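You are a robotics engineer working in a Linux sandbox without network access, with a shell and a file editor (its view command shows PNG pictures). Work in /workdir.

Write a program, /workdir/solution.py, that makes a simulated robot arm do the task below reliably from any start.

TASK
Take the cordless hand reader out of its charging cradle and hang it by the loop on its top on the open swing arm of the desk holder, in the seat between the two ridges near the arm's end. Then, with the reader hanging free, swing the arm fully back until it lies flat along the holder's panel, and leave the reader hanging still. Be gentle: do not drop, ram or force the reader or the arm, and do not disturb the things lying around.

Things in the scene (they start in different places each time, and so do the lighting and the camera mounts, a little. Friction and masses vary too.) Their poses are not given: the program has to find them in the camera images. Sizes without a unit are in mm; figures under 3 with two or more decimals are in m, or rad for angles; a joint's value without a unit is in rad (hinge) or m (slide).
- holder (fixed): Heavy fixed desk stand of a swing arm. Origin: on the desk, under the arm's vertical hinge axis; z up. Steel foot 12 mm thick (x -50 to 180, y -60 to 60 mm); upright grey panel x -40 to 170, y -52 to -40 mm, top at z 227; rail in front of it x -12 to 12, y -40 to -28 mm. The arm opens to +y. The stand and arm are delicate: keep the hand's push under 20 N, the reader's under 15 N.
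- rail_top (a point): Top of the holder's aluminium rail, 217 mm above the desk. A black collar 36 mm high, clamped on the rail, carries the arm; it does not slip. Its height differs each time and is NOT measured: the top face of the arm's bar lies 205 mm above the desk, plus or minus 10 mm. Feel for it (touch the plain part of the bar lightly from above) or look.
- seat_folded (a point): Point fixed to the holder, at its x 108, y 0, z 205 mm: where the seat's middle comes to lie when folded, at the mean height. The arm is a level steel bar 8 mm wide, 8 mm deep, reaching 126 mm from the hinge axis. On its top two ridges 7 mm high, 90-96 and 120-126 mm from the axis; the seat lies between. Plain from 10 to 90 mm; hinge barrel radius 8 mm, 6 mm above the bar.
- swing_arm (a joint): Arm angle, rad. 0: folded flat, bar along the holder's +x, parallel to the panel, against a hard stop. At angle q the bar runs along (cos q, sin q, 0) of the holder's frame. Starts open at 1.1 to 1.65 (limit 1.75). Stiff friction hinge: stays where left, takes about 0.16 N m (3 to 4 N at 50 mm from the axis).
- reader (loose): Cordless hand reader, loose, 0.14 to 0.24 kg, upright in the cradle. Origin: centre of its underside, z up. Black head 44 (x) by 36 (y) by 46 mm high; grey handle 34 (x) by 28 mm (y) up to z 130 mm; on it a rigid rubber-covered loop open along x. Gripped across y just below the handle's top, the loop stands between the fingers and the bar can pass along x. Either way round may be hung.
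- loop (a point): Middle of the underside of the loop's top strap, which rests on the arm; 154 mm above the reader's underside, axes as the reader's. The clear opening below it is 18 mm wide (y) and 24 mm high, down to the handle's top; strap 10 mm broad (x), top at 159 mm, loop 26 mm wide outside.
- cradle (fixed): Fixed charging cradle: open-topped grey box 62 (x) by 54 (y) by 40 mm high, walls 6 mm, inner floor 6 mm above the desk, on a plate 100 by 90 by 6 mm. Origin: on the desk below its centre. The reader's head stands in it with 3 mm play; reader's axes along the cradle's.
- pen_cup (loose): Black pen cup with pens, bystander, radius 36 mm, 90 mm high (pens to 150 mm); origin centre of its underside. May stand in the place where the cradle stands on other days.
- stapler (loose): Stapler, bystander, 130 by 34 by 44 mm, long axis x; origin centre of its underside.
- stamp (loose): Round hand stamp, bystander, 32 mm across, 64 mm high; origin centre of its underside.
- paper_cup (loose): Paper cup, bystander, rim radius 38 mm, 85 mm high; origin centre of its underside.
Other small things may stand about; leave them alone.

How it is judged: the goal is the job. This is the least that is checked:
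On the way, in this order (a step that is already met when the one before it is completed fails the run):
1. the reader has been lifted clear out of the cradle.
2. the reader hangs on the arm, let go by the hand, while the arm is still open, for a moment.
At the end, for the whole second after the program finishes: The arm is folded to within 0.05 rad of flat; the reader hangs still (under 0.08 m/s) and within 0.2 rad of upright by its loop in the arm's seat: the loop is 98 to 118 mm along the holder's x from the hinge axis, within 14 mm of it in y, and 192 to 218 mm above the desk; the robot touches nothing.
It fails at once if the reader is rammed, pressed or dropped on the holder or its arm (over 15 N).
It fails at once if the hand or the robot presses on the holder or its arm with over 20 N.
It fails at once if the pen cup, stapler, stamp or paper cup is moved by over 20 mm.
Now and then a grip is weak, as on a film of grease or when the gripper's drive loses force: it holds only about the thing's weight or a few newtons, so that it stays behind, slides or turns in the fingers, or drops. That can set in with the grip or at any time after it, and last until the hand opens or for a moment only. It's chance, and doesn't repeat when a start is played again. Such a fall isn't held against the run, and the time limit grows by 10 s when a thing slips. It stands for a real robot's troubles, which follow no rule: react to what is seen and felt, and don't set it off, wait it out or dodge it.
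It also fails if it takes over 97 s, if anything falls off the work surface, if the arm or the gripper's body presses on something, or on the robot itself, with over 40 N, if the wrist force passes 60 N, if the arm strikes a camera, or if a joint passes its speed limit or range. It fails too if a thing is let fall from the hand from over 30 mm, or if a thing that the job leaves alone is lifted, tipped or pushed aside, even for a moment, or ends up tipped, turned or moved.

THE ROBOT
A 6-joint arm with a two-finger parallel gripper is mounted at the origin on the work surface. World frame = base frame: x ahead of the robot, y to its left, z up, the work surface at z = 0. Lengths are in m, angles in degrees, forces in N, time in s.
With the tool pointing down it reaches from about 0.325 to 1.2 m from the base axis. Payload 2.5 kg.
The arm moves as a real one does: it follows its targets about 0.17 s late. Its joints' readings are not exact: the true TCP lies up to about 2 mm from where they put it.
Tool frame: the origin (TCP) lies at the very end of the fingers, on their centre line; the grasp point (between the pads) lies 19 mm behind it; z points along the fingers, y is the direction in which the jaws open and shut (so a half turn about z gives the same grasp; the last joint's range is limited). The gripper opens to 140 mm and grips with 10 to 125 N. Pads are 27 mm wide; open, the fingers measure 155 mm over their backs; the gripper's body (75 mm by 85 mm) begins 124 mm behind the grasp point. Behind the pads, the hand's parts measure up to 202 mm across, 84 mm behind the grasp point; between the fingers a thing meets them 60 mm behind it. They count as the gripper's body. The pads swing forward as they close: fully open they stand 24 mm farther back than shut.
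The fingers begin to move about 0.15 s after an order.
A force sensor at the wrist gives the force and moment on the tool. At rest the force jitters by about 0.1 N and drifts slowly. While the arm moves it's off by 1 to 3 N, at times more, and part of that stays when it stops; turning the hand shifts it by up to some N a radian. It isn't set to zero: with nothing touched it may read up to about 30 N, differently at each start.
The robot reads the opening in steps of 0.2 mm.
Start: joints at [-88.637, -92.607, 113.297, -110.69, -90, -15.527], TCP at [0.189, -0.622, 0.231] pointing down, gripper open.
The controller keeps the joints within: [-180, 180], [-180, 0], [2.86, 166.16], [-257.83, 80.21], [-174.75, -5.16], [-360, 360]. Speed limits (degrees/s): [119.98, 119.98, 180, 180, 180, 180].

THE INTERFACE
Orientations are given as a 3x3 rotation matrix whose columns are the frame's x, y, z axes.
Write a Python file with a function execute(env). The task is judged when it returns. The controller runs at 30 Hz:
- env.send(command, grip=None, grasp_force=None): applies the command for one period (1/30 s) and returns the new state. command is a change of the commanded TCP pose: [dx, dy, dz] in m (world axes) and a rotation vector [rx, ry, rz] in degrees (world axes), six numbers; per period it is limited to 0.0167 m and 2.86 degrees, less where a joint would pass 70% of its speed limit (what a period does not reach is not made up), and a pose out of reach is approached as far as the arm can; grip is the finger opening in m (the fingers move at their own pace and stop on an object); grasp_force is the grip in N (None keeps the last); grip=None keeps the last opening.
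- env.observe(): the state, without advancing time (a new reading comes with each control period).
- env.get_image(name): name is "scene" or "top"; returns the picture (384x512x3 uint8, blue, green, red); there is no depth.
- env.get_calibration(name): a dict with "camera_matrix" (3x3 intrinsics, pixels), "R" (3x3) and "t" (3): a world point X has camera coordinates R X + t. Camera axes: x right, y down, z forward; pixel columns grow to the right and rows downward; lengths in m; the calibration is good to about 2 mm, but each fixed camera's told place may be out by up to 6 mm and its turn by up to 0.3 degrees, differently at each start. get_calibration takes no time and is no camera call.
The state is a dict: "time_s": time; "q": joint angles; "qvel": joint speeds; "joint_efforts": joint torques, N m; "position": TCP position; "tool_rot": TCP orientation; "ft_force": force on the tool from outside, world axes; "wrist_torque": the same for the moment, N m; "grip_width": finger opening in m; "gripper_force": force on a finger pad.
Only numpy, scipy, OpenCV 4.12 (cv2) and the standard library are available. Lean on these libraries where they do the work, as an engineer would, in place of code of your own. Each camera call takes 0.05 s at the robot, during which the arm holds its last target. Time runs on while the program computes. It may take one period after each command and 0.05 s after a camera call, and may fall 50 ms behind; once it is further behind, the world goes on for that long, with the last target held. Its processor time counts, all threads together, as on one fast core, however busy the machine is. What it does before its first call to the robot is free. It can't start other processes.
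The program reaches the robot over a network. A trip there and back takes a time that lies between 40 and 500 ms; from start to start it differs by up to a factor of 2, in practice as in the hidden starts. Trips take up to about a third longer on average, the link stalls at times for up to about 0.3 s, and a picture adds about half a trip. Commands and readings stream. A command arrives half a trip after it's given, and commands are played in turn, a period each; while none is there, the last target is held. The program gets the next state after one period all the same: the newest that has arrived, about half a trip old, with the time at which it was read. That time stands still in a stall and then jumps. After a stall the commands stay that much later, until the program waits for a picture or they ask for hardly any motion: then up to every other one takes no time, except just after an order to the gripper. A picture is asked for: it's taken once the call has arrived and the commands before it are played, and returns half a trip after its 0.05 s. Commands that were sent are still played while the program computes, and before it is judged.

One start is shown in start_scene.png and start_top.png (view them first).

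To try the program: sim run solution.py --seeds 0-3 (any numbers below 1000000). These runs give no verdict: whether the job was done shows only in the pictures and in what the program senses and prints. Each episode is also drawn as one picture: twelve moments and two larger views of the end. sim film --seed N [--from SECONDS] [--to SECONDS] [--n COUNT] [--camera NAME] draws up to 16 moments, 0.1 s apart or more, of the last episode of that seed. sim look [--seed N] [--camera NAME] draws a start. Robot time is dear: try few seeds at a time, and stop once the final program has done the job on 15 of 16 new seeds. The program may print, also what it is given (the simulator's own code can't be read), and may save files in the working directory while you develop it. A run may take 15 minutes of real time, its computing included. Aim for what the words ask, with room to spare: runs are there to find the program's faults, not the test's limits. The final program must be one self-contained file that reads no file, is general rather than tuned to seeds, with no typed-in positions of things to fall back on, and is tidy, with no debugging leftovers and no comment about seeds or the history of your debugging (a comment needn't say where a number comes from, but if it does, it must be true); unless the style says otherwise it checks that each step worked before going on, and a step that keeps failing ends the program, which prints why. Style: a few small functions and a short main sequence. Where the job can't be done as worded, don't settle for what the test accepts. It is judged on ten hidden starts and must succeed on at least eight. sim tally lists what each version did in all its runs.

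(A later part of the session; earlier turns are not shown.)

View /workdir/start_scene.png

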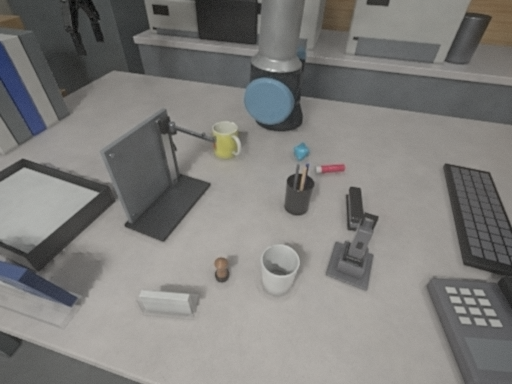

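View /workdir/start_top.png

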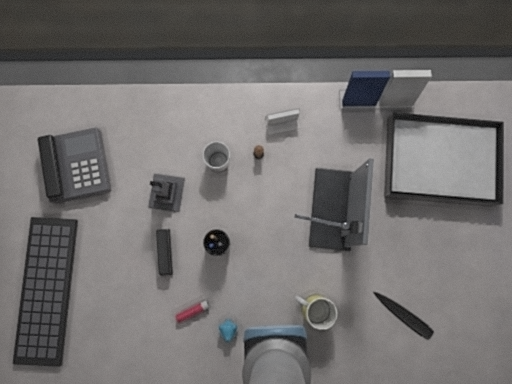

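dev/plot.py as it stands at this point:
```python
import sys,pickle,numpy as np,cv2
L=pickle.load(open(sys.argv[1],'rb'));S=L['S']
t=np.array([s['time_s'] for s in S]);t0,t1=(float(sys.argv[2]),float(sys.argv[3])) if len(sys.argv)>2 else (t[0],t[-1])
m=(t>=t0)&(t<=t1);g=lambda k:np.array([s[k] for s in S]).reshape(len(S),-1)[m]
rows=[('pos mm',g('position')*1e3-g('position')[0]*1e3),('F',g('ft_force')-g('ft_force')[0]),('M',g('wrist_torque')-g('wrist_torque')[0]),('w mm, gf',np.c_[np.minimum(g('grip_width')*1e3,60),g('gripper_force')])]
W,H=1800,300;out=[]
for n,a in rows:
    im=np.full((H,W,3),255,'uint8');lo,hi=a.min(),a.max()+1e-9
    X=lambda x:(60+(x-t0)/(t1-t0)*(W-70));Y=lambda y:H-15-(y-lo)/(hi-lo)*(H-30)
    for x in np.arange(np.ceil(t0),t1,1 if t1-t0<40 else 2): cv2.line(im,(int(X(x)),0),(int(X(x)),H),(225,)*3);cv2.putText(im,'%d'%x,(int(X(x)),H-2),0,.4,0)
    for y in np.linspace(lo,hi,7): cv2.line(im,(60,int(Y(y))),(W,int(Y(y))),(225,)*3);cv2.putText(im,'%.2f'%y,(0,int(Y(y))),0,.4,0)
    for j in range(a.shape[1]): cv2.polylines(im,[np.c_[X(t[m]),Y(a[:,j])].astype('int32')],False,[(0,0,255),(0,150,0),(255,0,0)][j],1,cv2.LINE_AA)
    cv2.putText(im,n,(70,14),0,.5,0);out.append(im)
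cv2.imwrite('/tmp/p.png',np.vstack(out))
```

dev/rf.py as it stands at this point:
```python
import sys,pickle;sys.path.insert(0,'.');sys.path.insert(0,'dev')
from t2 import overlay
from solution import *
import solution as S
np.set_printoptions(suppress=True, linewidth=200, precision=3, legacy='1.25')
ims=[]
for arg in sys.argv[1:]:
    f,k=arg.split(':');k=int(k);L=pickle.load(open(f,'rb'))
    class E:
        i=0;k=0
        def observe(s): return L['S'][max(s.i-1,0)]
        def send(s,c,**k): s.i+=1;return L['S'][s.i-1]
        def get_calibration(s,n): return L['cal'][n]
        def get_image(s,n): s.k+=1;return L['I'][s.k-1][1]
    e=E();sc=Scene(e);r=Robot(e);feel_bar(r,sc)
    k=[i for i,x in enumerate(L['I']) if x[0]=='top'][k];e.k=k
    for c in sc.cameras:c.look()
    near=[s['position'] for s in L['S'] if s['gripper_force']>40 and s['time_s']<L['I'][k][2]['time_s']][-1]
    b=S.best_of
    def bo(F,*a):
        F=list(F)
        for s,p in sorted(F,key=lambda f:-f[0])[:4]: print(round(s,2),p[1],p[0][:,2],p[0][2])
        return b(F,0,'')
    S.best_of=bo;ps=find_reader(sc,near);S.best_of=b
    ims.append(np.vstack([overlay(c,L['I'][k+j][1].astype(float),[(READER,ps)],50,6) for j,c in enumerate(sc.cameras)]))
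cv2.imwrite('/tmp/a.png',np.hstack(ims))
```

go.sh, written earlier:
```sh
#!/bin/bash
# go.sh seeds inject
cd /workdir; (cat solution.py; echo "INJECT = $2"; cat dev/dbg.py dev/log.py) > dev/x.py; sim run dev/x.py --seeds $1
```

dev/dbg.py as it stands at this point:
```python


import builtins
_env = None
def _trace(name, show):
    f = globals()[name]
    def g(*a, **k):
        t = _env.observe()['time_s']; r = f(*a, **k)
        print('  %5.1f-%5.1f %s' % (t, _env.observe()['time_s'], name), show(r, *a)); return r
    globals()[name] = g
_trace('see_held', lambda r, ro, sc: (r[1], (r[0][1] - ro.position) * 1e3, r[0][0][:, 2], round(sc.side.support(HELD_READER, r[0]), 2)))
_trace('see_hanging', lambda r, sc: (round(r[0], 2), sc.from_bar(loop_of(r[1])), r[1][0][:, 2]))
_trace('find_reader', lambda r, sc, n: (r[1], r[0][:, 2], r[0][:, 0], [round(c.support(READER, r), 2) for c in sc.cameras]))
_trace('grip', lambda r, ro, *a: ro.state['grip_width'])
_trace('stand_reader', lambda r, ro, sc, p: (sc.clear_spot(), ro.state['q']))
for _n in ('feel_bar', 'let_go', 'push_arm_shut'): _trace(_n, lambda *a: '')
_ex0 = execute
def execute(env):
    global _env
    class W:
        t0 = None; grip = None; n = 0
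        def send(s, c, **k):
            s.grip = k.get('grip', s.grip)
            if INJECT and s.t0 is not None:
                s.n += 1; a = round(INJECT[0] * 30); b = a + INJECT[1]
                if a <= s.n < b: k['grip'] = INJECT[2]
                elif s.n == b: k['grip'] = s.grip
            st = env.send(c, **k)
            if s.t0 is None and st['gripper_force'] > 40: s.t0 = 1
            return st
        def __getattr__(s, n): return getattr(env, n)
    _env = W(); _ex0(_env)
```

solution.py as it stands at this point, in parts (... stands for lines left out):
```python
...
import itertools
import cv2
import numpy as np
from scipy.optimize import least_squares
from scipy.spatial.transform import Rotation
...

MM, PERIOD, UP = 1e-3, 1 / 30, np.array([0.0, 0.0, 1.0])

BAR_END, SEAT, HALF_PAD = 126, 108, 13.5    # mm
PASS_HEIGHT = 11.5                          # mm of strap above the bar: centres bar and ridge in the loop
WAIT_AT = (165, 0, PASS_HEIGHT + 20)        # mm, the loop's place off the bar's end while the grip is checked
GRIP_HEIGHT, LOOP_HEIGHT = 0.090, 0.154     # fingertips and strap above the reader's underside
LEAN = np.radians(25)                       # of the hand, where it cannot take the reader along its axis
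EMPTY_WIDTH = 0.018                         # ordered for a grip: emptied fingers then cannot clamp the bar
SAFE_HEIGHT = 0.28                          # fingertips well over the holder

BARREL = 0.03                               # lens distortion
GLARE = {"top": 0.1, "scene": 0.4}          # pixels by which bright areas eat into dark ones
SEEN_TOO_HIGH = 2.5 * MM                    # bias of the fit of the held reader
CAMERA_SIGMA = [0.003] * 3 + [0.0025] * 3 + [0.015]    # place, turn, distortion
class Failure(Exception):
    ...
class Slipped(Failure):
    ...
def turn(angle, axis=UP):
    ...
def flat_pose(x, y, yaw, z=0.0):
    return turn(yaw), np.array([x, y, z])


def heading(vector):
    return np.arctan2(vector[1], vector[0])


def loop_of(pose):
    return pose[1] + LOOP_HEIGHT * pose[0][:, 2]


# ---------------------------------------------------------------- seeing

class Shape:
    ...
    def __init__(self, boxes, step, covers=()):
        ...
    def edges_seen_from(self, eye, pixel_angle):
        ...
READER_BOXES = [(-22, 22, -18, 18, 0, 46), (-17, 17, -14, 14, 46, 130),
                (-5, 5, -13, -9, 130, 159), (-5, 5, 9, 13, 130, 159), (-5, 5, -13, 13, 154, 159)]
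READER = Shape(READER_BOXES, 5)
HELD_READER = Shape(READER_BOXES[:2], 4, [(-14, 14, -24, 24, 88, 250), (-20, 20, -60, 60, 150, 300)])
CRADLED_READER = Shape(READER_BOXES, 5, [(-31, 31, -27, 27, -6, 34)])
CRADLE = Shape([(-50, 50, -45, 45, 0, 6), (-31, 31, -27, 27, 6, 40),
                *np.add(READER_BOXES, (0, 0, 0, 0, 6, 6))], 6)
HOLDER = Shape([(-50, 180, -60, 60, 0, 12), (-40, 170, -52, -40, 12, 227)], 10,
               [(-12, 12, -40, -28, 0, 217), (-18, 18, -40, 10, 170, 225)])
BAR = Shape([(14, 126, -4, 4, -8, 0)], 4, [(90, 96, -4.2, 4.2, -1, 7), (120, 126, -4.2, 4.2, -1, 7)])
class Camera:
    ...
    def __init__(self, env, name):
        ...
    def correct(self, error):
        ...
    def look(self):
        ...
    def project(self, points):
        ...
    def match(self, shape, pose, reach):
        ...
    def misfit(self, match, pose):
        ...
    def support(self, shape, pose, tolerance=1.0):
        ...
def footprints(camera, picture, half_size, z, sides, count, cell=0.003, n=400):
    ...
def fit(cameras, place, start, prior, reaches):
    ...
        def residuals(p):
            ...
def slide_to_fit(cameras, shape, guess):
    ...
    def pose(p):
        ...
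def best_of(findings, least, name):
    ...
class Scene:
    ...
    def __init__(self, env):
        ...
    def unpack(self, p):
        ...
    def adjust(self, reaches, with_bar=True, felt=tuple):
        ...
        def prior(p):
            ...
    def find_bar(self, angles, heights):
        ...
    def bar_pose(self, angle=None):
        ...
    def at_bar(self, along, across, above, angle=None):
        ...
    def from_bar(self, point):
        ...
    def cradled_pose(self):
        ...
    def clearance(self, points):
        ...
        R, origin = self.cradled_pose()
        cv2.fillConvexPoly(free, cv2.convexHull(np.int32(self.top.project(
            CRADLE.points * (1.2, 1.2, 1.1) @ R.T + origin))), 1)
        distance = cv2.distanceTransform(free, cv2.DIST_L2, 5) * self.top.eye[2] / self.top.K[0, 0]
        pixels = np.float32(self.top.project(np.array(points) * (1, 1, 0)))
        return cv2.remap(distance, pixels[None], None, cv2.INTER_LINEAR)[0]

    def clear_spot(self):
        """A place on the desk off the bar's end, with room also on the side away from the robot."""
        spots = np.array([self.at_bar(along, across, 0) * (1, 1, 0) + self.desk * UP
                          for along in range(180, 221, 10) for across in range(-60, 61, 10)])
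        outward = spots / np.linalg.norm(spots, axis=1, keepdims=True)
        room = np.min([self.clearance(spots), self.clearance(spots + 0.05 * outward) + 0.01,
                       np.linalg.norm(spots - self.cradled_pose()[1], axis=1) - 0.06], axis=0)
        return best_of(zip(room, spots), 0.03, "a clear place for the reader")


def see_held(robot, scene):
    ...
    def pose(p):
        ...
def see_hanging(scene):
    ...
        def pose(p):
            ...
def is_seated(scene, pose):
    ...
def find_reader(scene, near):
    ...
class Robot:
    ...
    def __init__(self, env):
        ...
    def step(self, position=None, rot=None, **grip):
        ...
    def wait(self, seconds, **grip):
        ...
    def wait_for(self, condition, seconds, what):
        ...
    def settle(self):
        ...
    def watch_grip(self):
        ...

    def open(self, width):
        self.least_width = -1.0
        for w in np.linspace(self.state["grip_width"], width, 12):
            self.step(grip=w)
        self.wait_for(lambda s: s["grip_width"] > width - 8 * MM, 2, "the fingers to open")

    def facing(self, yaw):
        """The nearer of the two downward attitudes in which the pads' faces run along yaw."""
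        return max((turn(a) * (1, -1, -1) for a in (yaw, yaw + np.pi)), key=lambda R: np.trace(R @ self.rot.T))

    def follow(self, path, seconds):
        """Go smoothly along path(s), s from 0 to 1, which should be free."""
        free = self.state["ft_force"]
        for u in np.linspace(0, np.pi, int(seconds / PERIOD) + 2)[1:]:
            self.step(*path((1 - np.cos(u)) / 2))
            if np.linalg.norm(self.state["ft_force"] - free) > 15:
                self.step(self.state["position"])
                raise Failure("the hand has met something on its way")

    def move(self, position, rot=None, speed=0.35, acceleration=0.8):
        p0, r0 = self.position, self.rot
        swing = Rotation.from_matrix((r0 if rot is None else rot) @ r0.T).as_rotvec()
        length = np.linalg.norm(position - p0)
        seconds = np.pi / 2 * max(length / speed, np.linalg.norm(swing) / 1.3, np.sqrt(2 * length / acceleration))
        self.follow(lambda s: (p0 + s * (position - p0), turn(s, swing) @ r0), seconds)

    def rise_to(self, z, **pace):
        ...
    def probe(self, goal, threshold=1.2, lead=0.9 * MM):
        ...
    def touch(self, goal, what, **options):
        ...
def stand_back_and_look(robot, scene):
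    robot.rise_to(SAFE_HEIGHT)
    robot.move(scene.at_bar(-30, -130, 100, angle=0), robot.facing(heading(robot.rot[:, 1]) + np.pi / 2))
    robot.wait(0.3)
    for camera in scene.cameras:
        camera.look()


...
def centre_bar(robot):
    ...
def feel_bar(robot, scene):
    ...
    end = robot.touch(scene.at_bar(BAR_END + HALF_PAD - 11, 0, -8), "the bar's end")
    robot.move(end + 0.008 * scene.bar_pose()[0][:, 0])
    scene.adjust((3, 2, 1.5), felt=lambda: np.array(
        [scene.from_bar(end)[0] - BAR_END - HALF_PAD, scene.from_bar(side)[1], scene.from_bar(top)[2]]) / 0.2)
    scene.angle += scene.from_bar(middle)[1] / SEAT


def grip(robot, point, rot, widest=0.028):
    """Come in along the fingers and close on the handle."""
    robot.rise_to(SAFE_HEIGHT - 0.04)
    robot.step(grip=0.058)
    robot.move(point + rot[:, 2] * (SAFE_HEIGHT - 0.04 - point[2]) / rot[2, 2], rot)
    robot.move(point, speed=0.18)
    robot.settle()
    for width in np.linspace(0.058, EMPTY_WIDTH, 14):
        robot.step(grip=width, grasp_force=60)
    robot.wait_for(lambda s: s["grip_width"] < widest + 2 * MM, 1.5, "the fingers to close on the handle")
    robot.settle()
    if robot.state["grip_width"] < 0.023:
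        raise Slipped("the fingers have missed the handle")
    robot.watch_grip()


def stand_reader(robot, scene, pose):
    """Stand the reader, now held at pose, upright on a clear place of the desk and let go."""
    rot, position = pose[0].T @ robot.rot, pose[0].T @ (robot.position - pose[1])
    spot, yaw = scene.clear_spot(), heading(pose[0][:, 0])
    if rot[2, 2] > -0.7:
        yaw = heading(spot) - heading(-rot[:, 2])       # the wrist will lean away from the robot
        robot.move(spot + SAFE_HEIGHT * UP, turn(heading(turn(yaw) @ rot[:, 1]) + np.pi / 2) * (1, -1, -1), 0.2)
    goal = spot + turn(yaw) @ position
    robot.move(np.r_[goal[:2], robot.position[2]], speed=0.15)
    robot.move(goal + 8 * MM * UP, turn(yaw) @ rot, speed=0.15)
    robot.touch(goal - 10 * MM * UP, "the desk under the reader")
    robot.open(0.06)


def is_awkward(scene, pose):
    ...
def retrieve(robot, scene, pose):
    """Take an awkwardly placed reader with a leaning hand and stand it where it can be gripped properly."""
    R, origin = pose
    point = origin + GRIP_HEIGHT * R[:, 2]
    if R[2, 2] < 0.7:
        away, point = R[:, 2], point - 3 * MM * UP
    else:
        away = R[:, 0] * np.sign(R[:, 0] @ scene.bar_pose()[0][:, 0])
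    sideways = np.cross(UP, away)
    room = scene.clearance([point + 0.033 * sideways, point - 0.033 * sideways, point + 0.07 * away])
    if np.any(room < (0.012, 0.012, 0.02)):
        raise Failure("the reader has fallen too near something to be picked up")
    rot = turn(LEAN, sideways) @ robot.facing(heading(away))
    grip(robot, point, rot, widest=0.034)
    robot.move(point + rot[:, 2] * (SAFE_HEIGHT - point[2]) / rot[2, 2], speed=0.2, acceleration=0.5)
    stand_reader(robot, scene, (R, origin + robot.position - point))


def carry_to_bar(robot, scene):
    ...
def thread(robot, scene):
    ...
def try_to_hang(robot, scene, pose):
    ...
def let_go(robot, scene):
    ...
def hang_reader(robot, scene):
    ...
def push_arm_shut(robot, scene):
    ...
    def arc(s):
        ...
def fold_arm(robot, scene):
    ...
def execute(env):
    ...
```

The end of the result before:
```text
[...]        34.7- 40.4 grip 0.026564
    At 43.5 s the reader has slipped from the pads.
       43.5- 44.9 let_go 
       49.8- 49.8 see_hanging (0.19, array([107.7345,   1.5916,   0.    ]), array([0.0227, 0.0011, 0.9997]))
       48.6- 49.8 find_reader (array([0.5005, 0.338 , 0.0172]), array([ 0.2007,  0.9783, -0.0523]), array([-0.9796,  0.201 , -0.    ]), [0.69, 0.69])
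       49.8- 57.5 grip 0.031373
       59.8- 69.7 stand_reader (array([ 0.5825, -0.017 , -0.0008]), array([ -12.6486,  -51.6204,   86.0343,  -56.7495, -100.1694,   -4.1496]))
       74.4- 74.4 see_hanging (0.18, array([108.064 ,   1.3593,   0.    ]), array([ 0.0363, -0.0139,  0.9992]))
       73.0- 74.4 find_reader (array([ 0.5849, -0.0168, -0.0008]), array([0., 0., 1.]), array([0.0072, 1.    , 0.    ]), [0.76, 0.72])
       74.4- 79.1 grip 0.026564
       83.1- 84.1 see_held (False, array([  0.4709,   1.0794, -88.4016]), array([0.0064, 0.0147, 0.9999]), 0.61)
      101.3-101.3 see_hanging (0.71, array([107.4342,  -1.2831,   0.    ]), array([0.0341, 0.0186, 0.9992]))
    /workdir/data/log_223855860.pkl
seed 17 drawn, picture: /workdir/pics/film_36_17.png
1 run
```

```bash
cd /workdir; python3 dev/plot.py data/log_223855860.pkl 25 30; python3 -c "
import pickle,numpy as np
np.set_printoptions(suppress=True,precision=1,linewidth=200)
for f,t in(('223700637',83.5),('223664036',34)):
  L=pickle.load(open('data/log_%s.pkl'%f,'rb'));S=L['S'];c=np.cumsum([c[0][:3] for c in L['C']],0)+S[0]['position']
  for i,s in enumerate(S):
    if s['time_s']>t and (i%8==0 or i>len(S)-8): print('%.2f'%s['time_s'],c[i]*1e3,s['position']*1e3,s['q'],s['ft_force'],round(s['gripper_force']))
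  print()
"; sim film --seed 14 --from 83 --to 89.8 --n 8; sim film --seed 15 --from 34.5 --to 37 --n 8
```

View /workdir/pics/film_34_14.png

View /workdir/pics/film_34_15.png

View /tmp/p.png

```text
84.02 [484.6 -92.1 240.1] [485.3 -90.1 240. ] [ -31.2 -109.7  125.8 -106.   -90.   232.2] [ 4.9  4.1 -2. ] 0
84.28 [482.2 -99.1 240.1] [484.5 -92.5 240.1] [ -31.5 -109.8  125.8 -106.   -90.   235.9] [ 4.9  4.2 -1.3] 0
84.47 [ 478.5 -109.4  240.1] [482.9 -96.8 240.1] [ -32.  -109.9  125.8 -106.   -90.   242.5] [ 4.7  4.1 -1.2] 0
84.81 [ 474.5 -121.1  240.1] [ 480.1 -104.9  240.1] [ -33.1 -110.   125.9 -105.9  -90.   255. ] [ 5.4  4.3 -2.2] 0
85.06 [ 470.8 -131.4  240.1] [ 477.5 -112.4  240.1] [ -34.  -110.1  126.  -105.9  -90.   266.6] [ 5.2  5.2 -2.2] 0
85.34 [ 468.4 -138.4  240.1] [ 473.4 -124.3  240.1] [ -35.5 -110.2  126.1 -105.8  -90.   284.9] [ 4.1  3.7 -1.2] 0
85.61 [ 467.7 -140.4  239.9] [ 470.1 -133.7  240.1] [ -36.7 -110.3  126.1 -105.8  -90.   299.5] [ 5.3  3.7 -1.2] 0
85.88 [ 467.7 -140.4  228.3] [ 468.1 -139.2  240.1] [ -37.4 -110.3  126.1 -105.8  -90.   308. ] [ 4.8  3.8 -2.8] 0
86.14 [ 467.7 -140.4  207.8] [ 467.8 -140.4  237.4] [ -37.6 -110.3  126.4 -106.1  -90.   309.8] [ 5.4  3.6 -2. ] 0
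86.40 [ 467.7 -140.4  196.2] [ 467.8 -140.5  222.6] [ -37.6 -109.8  127.6 -107.8  -90.   309.9] [ 5.2  3.7 -2.1] 0
86.67 [ 468.2 -140.2  196.1] [ 467.7 -140.4  203.8] [ -37.6 -109.   129.1 -110.1  -90.   309.9] [ 4.6  3.9 -2.1] 0
86.94 [ 469.9 -139.3  196.1] [ 467.7 -140.3  196.5] [ -37.6 -108.7  129.7 -111.   -90.   310. ] [ 5.1  3.8 -2.4] 0
87.21 [ 473.  -137.8  196.1] [ 468.6 -139.9  196.1] [ -37.5 -108.6  129.7 -111.1  -90.   311.1] [ 4.9  3.7 -1.9] 0
87.48 [ 477.3 -136.2  196.1] [ 470.8 -138.8  196. ] [ -37.2 -108.4  129.6 -111.2  -90.   313.6] [ 5.1  3.4 -2. ] 0
87.75 [ 482.8 -134.5  196.1] [ 474.1 -137.3  196. ] [ -36.8 -108.   129.3 -111.3  -90.   317.5] [ 1.8  3.  -1. ] 1
88.02 [ 489.3 -133.3  196.1] [ 478.8 -135.7  196. ] [ -36.3 -107.6  129.  -111.5  -90.   322.5] [ 2.4  3.2 -0.9] 1
88.28 [ 496.7 -132.7  196.1] [ 484.7 -134.1  196. ] [ -35.7 -106.9  128.6 -111.7  -90.   328.6] [ 2.   3.4 -1.3] 1
88.53 [ 504.6 -133.1  196.1] [ 490.8 -133.2  196. ] [ -35.2 -106.3  128.2 -111.9  -90.   334.9] [ 1.7  3.5 -1.5] 1
88.81 [ 512.6 -134.5  196.1] [ 498.7 -132.8  196. ] [ -34.6 -105.4  127.6 -112.2  -90.   342.8] [ 1.8  1.9 -1.6] 1
89.08 [ 520.4 -137.   196.1] [ 506.7 -133.5  195.9] [ -34.1 -104.5  126.9 -112.4  -90.   350.6] [ 1.9  2.6 -1.2] 1
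89.34 [ 527.5 -140.3  196.1] [ 513.9 -136.1  195.9] [ -34.  -103.6  126.3 -112.7  -89.9  358.1] [ 5.5  7.9 -2.4] 2
89.54 [ 532.3 -143.2  196.1] [ 509.4 -151.9  195.7] [ -36.5 -103.8  126.5 -112.6  -88.9  359.7] [ 2.6 10.2 -1.7] 3
89.58 [ 533.1 -143.7  196.1] [ 507.7 -156.1  195.7] [ -37.2 -103.9  126.6 -112.6  -88.7  359.7] [ 3.6 12.3 -2.5] 3
89.59 [ 533.8 -144.2  196.1] [ 507.3 -156.9  195.6] [ -37.3 -104.   126.6 -112.6  -88.6  359.7] [ 3.6 13.  -2.7] 4
89.63 [ 534.5 -144.7  196.1] [ 505.4 -161.1  195.6] [ -38.  -104.1  126.7 -112.5  -88.3  359.7] [ 3.7 15.5 -2. ] 4
89.67 [ 535.2 -145.2  196.1] [ 503.9 -164.3  195.4] [ -38.6 -104.2  126.8 -112.5  -88.1  359.7] [ 3.7 18.1 -1.9] 6
89.71 [ 535.9 -145.7  196.1] [ 501.9 -168.3  195.3] [ -39.3 -104.3  126.9 -112.4  -87.8  359.7] [ 4.  22.2 -2.3] 8
89.74 [ 501.9 -168.3  195.3] [ 500.2 -171.3  195.2] [ -39.9 -104.4  127.  -112.4  -87.6  359.7] [ 4.3 28.4 -1.4] 10

34.25 [ 492.4 -109.6  256.3] [ 465.9 -176.1  271.7] [ -48.8 -109.6  121.9  -97.1  -80.3   68. ] [-3.  -1.7  2.4] 0
34.52 [514.8 -54.9 243.3] [ 489.5 -116.7  257.6] [ -45.6 -108.7  123.1  -96.3  -74.9   64.9] [-1.7 -1.3  2.7] 0
34.79 [520.4 -41.  239.5] [505.3 -79.  248.9] [ -43.3 -107.6  123.8  -96.2  -71.3   63. ] [-1.1 -2.8  4. ] 0
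35.06 [521.8 -35.6 227.4] [518.5 -45.8 241. ] [ -41.2 -106.4  124.4  -96.3  -68.3   61.3] [-1.4 -1.5  3.1] 0
35.32 [524.8 -23.6 201. ] [520.9 -39.3 235.1] [ -40.7 -106.1  124.9  -97.1  -67.8   61.3] [-2.1 -2.4  4.2] 0
35.58 [529.1  -6.9 163.9] [523.2 -30.6 216.2] [ -39.8 -105.5  126.5  -99.7  -67.6   62.2] [-0.8 -0.9  3.9] 0
35.86 [534.   12.2 121.5] [527.1 -15.9 183.5] [ -38.2 -104.   129.3 -104.6  -67.3   64. ] [-1.1 -1.2  3.8] 0
36.11 [538.7  31.   79.9] [531.5   0.9 146.1] [ -36.3 -101.9  132.1 -110.3  -67.    66. ] [-1.5 -1.1  3.9] 0
36.20 [542.8  46.8  45. ] [533.1   7.5 131.4] [ -35.5 -101.   133.2 -112.7  -66.8   66.8] [-1.8 -2.   4. ] 0
36.55 [544.6  54.   28.9] [538.8  31.4  78.7] [ -32.8  -96.7  136.7 -121.5  -66.4   69.7] [-1.9 -1.8  2.7] 0
36.58 [544.9  55.2  26.3] [539.3  32.9  75.5] [ -32.6  -96.4  136.9 -122.1  -66.4   69.9] [-1.6 -2.1  3.5] 0
36.61 [545.2  56.2  24. ] [539.6  34.   73. ] [ -32.5  -96.2  137.  -122.5  -66.4   70.1] [-1.6 -2.1  4.6] 0
36.66 [545.4  57.2  21.9] [540.3  36.4  67.7] [ -32.2  -95.7  137.3 -123.5  -66.3   70.4] [-2.8 -1.3  6.7] 0
36.69 [545.6  58.   20. ] [540.9  38.1  64.1] [ -32.   -95.3  137.6 -124.2  -66.3   70.6] [-1.2  3.5 15. ] 0
36.72 [545.8  58.8  18.3] [541.5  39.4  61.4] [ -31.8  -95.   137.7 -124.7  -66.2   70.7] [ 1.5  7.3 18.3] 0
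36.76 [541.5  39.4  61.4] [542.5  41.6  56.9] [ -31.6  -94.6  137.9 -125.6  -66.2   71. ] [ 1.3  8.5 14.4] 0

picture: /workdir/pics/part_1_14.png
picture: /workdir/pics/part_2_15.png
```

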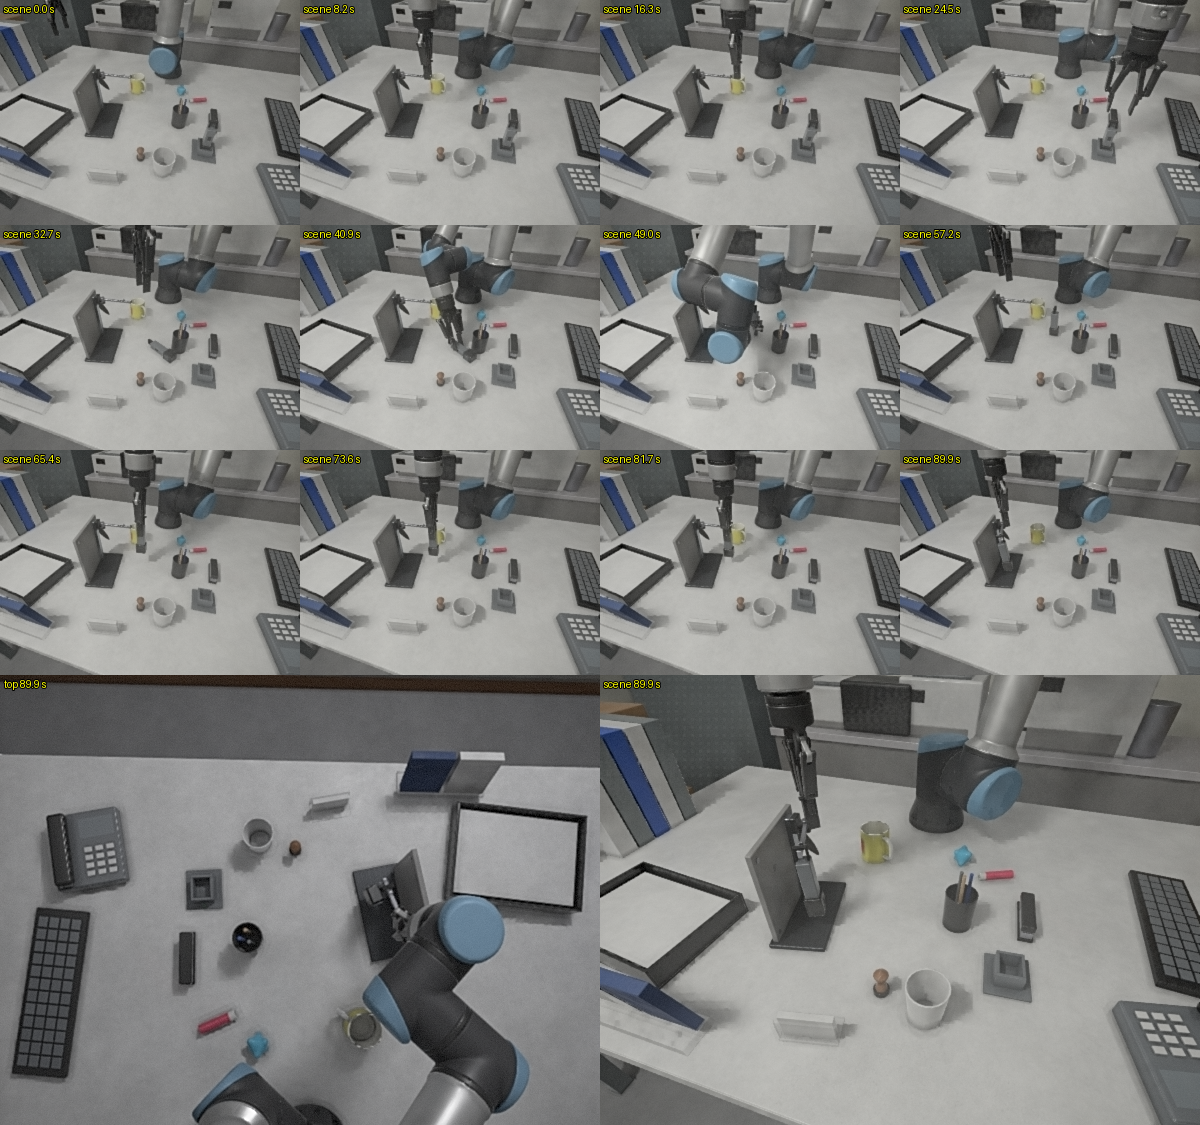

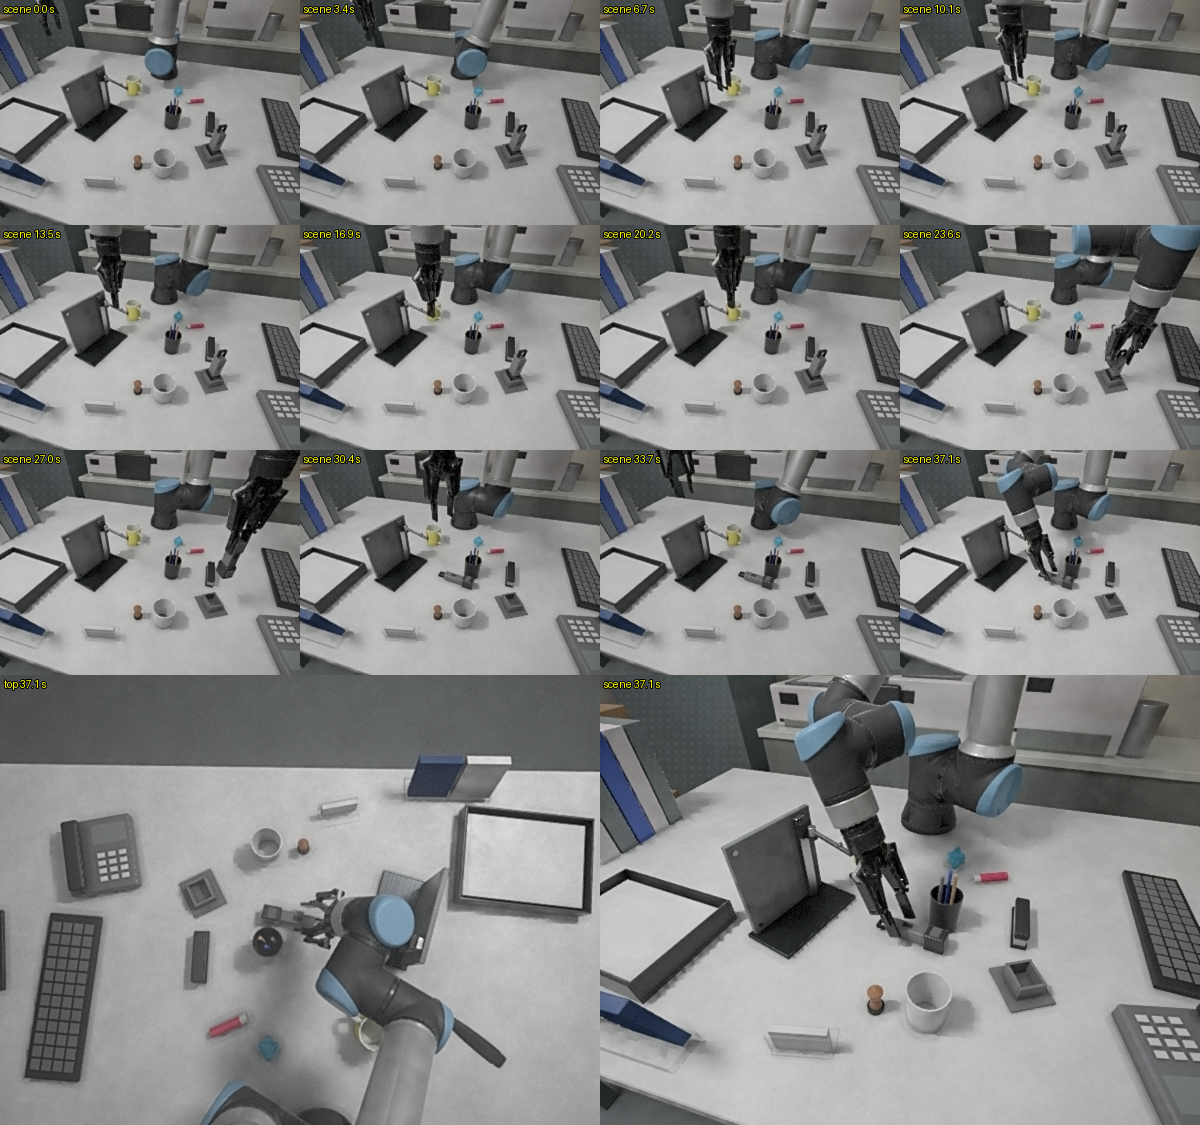

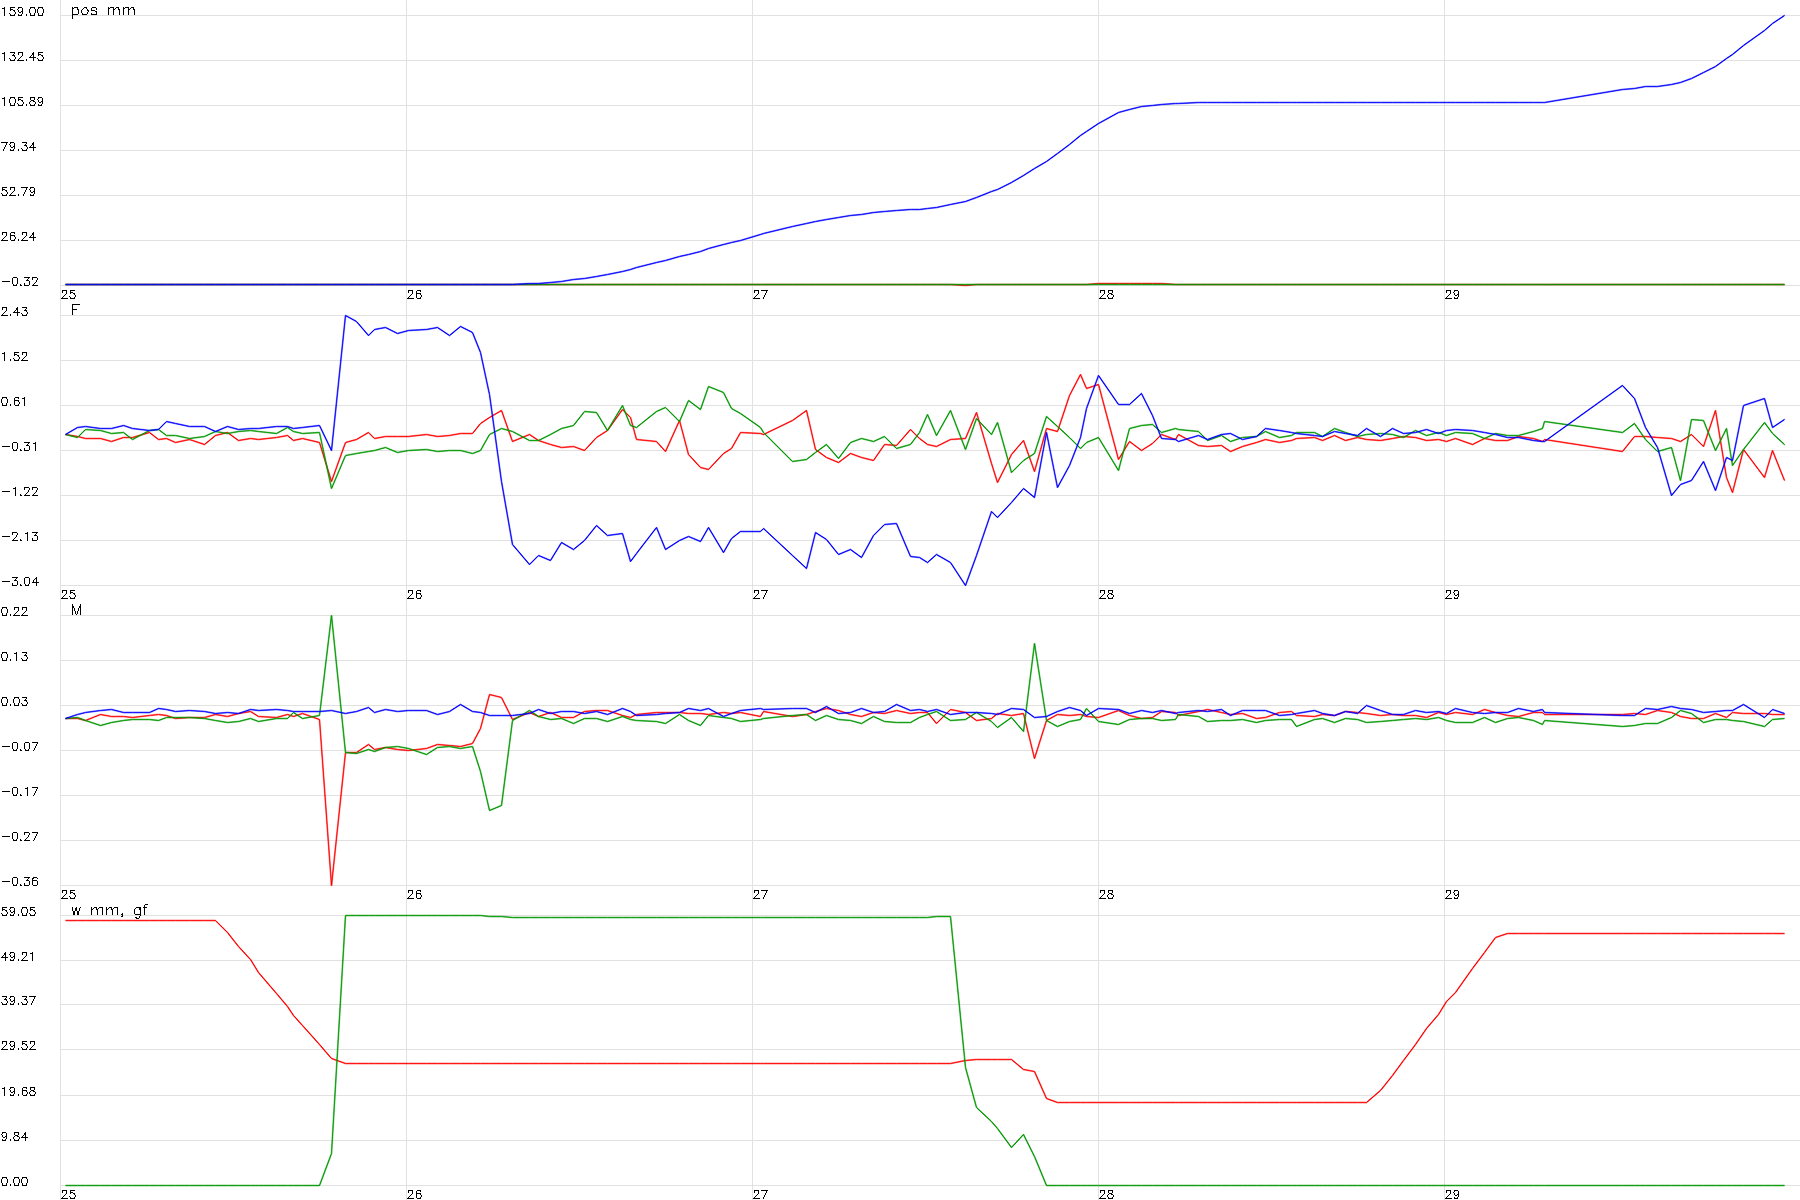

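```bash
cd /workdir; python3 - <<'E'
s=open('solution.py').read()
def rep(a,b):
    global s
    assert s.count(a)==1,a
    s=s.replace(a,b)
rep('''LEAN = np.radians(25)                       # of the hand, where it cannot take the reader along its axis
''','''LEANS = np.radians([25, 18, 11])            # of the hand, where it cannot take the reader along its axis
''')
rep('''def loop_of(pose):''','''def straightened(rot):
    """The downward hand attitude whose jaws open the same way as those of rot."""
    return turn(heading(rot[:, 1]) + np.pi / 2) * (1, -1, -1)


def loop_of(pose):''')
a=s.index("    def facing(");b=s.index("    def follow(")
s=s[:a]+'''    def last_joint_after(self, swing):
        return self.state["q"][5] - np.degrees(swing[2])

    def facing(self, yaw):
        """The nearer downward attitude with the pads' faces along yaw, unless that winds up the last joint."""
        def cost(rot):
            swing = Rotation.from_matrix(rot @ self.rot.T).as_rotvec()
            return np.linalg.norm(swing) + max(abs(self.last_joint_after(swing)) - 150, 0)

        return min((turn(a) * (1, -1, -1) for a in (yaw, yaw + np.pi)), key=cost)

'''+s[b:]
rep('''        length = np.linalg.norm(position - p0)
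        seconds''','''        if abs(self.last_joint_after(swing)) > 310 and abs(swing[2]) > 1.5:
            swing *= 1 - 2 * np.pi / np.linalg.norm(swing)      # the other way round
        length = np.linalg.norm(position - p0)
        seconds''')
rep("robot.facing(heading(robot.rot[:, 1]) + np.pi / 2))","straightened(robot.rot))")
rep("turn(heading(turn(yaw) @ rot[:, 1]) + np.pi / 2) * (1, -1, -1), 0.2)","straightened(turn(yaw) @ rot), speed=0.2)")
rep("away, point = R[:, 2], point - 3 * MM * UP","away, point = R[:, 2], point + 0.012 * R[:, 2] - 3 * MM * UP")
a=s.index("    room = scene.clearance([point");b=s.index("    grip(robot, point, rot, widest")
s=s[:a]+'''    room = scene.clearance(point + np.array([(0, 33), (0, -33), (40, 55), (40, -55), (70, 0)]) * MM @ [away, sideways])
    attitudes = [turn(lean, sideways) @ robot.facing(heading(away)) for lean in LEANS]
    rot = next((rot for rot in attitudes if not scene.holder_in_way(point, rot)), None)
    if rot is None or room.min() < 0.01:
        raise Failure("the reader has fallen too near something to be picked up")
'''+s[b:]
rep('''    def clear_spot(self):''','''    def holder_in_way(self, point, rot):
        """Whether holder or arm reach into the space of a hand that comes along its fingers to point."""
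        parts = (HOLDER, flat_pose(*self.hinge, self.yaw, self.desk)), (BAR, self.bar_pose())
        x, y, z = ((np.vstack([shape.points @ R.T + origin for shape, (R, origin) in parts]) - point) @ rot).T
        return np.any((z < 0) & (abs(x) < np.where(z < -0.135, 0.055, 0.025)) & (abs(y) < np.where(z < -0.05, 0.09, 0.045)))

    def clear_spot(self):''')
open('solution.py','w').write(s)
s=open('dev/dbg.py').read()
s=s.replace("if s.t0 is None and st['gripper_force'] > 40: s.t0 = 1","if s.t0 is None and INJECT and (_threaded if len(INJECT) > 3 else st['gripper_force'] > 40): s.t0 = 1")
s=s.replace("_ex0 = execute","_threaded = []\n_trace('thread', lambda r, *a: (_threaded.append(1), r))\n_ex0 = execute").replace("ro.state['grip_width'])","(ro.state['grip_width'], ro.rot[:, 2], ro.state['q'][5]))")
open('dev/dbg.py','w').write(s)
E
dev/go.sh 14-15 "(3.1,8,0.032)"; dev/go.sh 18 "(0.3,6,0.030,1)"
```

```text
seed 14: ran (37.14 s, 2.38 s of it while the program computed)
  peaks (forces smoothed over 0.04 s; joint_speed as a share of its limit): {'wrist_N': 6.13, 'joint_speed': 0.32}
  printed:
        1.4- 21.4 feel_bar 
       21.4- 26.6 grip (0.026564, array([-0., -0., -1.]), 5.138496467933999)
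    At 30.1 s the reader has slipped from the pads.
       30.1- 31.5 let_go 
       35.7- 35.7 see_hanging (0.17, array([107.6792,  -0.6325,   0.    ]), array([-0.0156,  0.0181,  0.9997]))
    Stopped: cannot see the reader in a place where it can be gripped.
    /workdir/data/log_223950467.pkl
seed 15: ran (93.52 s, 3.9 s of it while the program computed)
  peaks (forces smoothed over 0.04 s; joint_speed as a share of its limit): {'wrist_N': 9.68, 'joint_speed': 0.45}
  printed:
        1.3- 19.4 feel_bar 
       19.4- 24.1 grip (0.026564, array([-0.,  0., -1.]), 164.14502719327777)
    At 27.7 s the reader has slipped from the pads.
       27.7- 29.0 let_go 
       33.0- 33.0 see_hanging (0.22, array([108.388 ,   0.1879,   0.    ]), array([ 0.0419, -0.0009,  0.9991]))
       31.8- 33.0 find_reader (array([0.6009, 0.165 , 0.0175]), array([ 0.1088, -0.9927, -0.0523]), array([ 0.994,  0.109, -0.   ]), [0.68, 0.74])
       33.0- 38.2 grip (0.031144, array([-0.0208,  0.1894, -0.9817]), 66.62591763812316)
       40.4- 48.3 stand_reader (array([ 0.569 ,  0.0295, -0.0005]), array([  -7.8897,  -44.9564,   81.8948,  -45.0701, -100.7507,  178.4752]))
       52.9- 52.9 see_hanging (0.23, array([107.4412,   0.1316,   0.    ]), array([ 0.039 , -0.0094,  0.9992]))
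       51.7- 52.9 find_reader (array([ 0.565 ,  0.0285, -0.0005]), array([0., 0., 1.]), array([ 0.0053, -1.    ,  0.    ]), [0.74, 0.59])
       52.9- 57.5 grip (0.026564, array([ 0., -0., -1.]), 74.66976107840024)
       61.5- 62.5 see_held (False, array([ -0.4565,  -1.0766, -89.3714]), array([0.0059, 0.0138, 0.9999]), 0.62)
       61.5- 70.2 thread (None, array([-0.0004, -0.0011, -0.064 ]))
       78.2- 78.2 see_hanging (0.67, array([108.195 ,  -1.4179,   0.    ]), array([0.0247, 0.023 , 0.9994]))
       78.2- 89.6 push_arm_shut 
       92.1- 92.1 see_hanging (0.61, array([106.3044,   2.5149,   0.    ]), array([0.0184, 0.0138, 0.9997]))
    Done: the reader is seen in the seat, the arm at -0.01 rad.
    /workdir/data/log_223991120.pkl
seed 14 drawn, picture: /workdir/pics/film_38_14.png
seed 15 drawn, picture: /workdir/pics/film_38_15.png
2 run
seed 18: ran (62.83 s, 1.36 s of it while the program computed)
  peaks (forces smoothed over 0.04 s; joint_speed as a share of its limit): {'wrist_N': 10.02, 'joint_speed': 0.43}
  printed:
        1.4- 20.6 feel_bar 
       20.6- 25.6 grip (0.026564, array([-0., -0., -1.]), 18.407382784310716)
       30.5- 31.5 see_held (False, array([  0.18  ,   0.9305, -89.0452]), array([0.0003, 0.0013, 1.    ]), 0.58)
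       30.5- 40.3 thread (None, array([-0.0002, -0.0011, -0.064 ]))
       46.7- 46.7 see_hanging (0.62, array([110.9974,  -0.243 ,   0.    ]), array([0.039 , 0.0083, 0.9992]))
       46.7- 58.9 push_arm_shut 
       61.4- 61.4 see_hanging (0.64, array([109.5462,   1.6272,   0.    ]), array([0.0283, 0.0199, 0.9994]))
    Done: the reader is seen in the seat, the arm at -0.01 rad.
    /workdir/data/log_224035727.pkl
seed 18 drawn, picture: /workdir/pics/film_39_18.png
1 run
```

```bash
cd /workdir; python3 dev/rf.py data/log_223950467.pkl:1
```

View /tmp/a.png

View /workdir/pics/film_38_14.png

View /workdir/pics/film_38_15.png

```text
0.45 [ 0.548  0.112 -0.   ] [0. 0. 1.] [0. 0. 1.]
0.41 [ 0.551  0.113 -0.   ] [0. 0. 1.] [0. 0. 1.]
0.4 [ 0.551  0.109 -0.   ] [0. 0. 1.] [0. 0. 1.]
0.4 [0.567 0.131 0.022] [-0.574 -0.817 -0.052] [-0.999  0.    -0.052]
```

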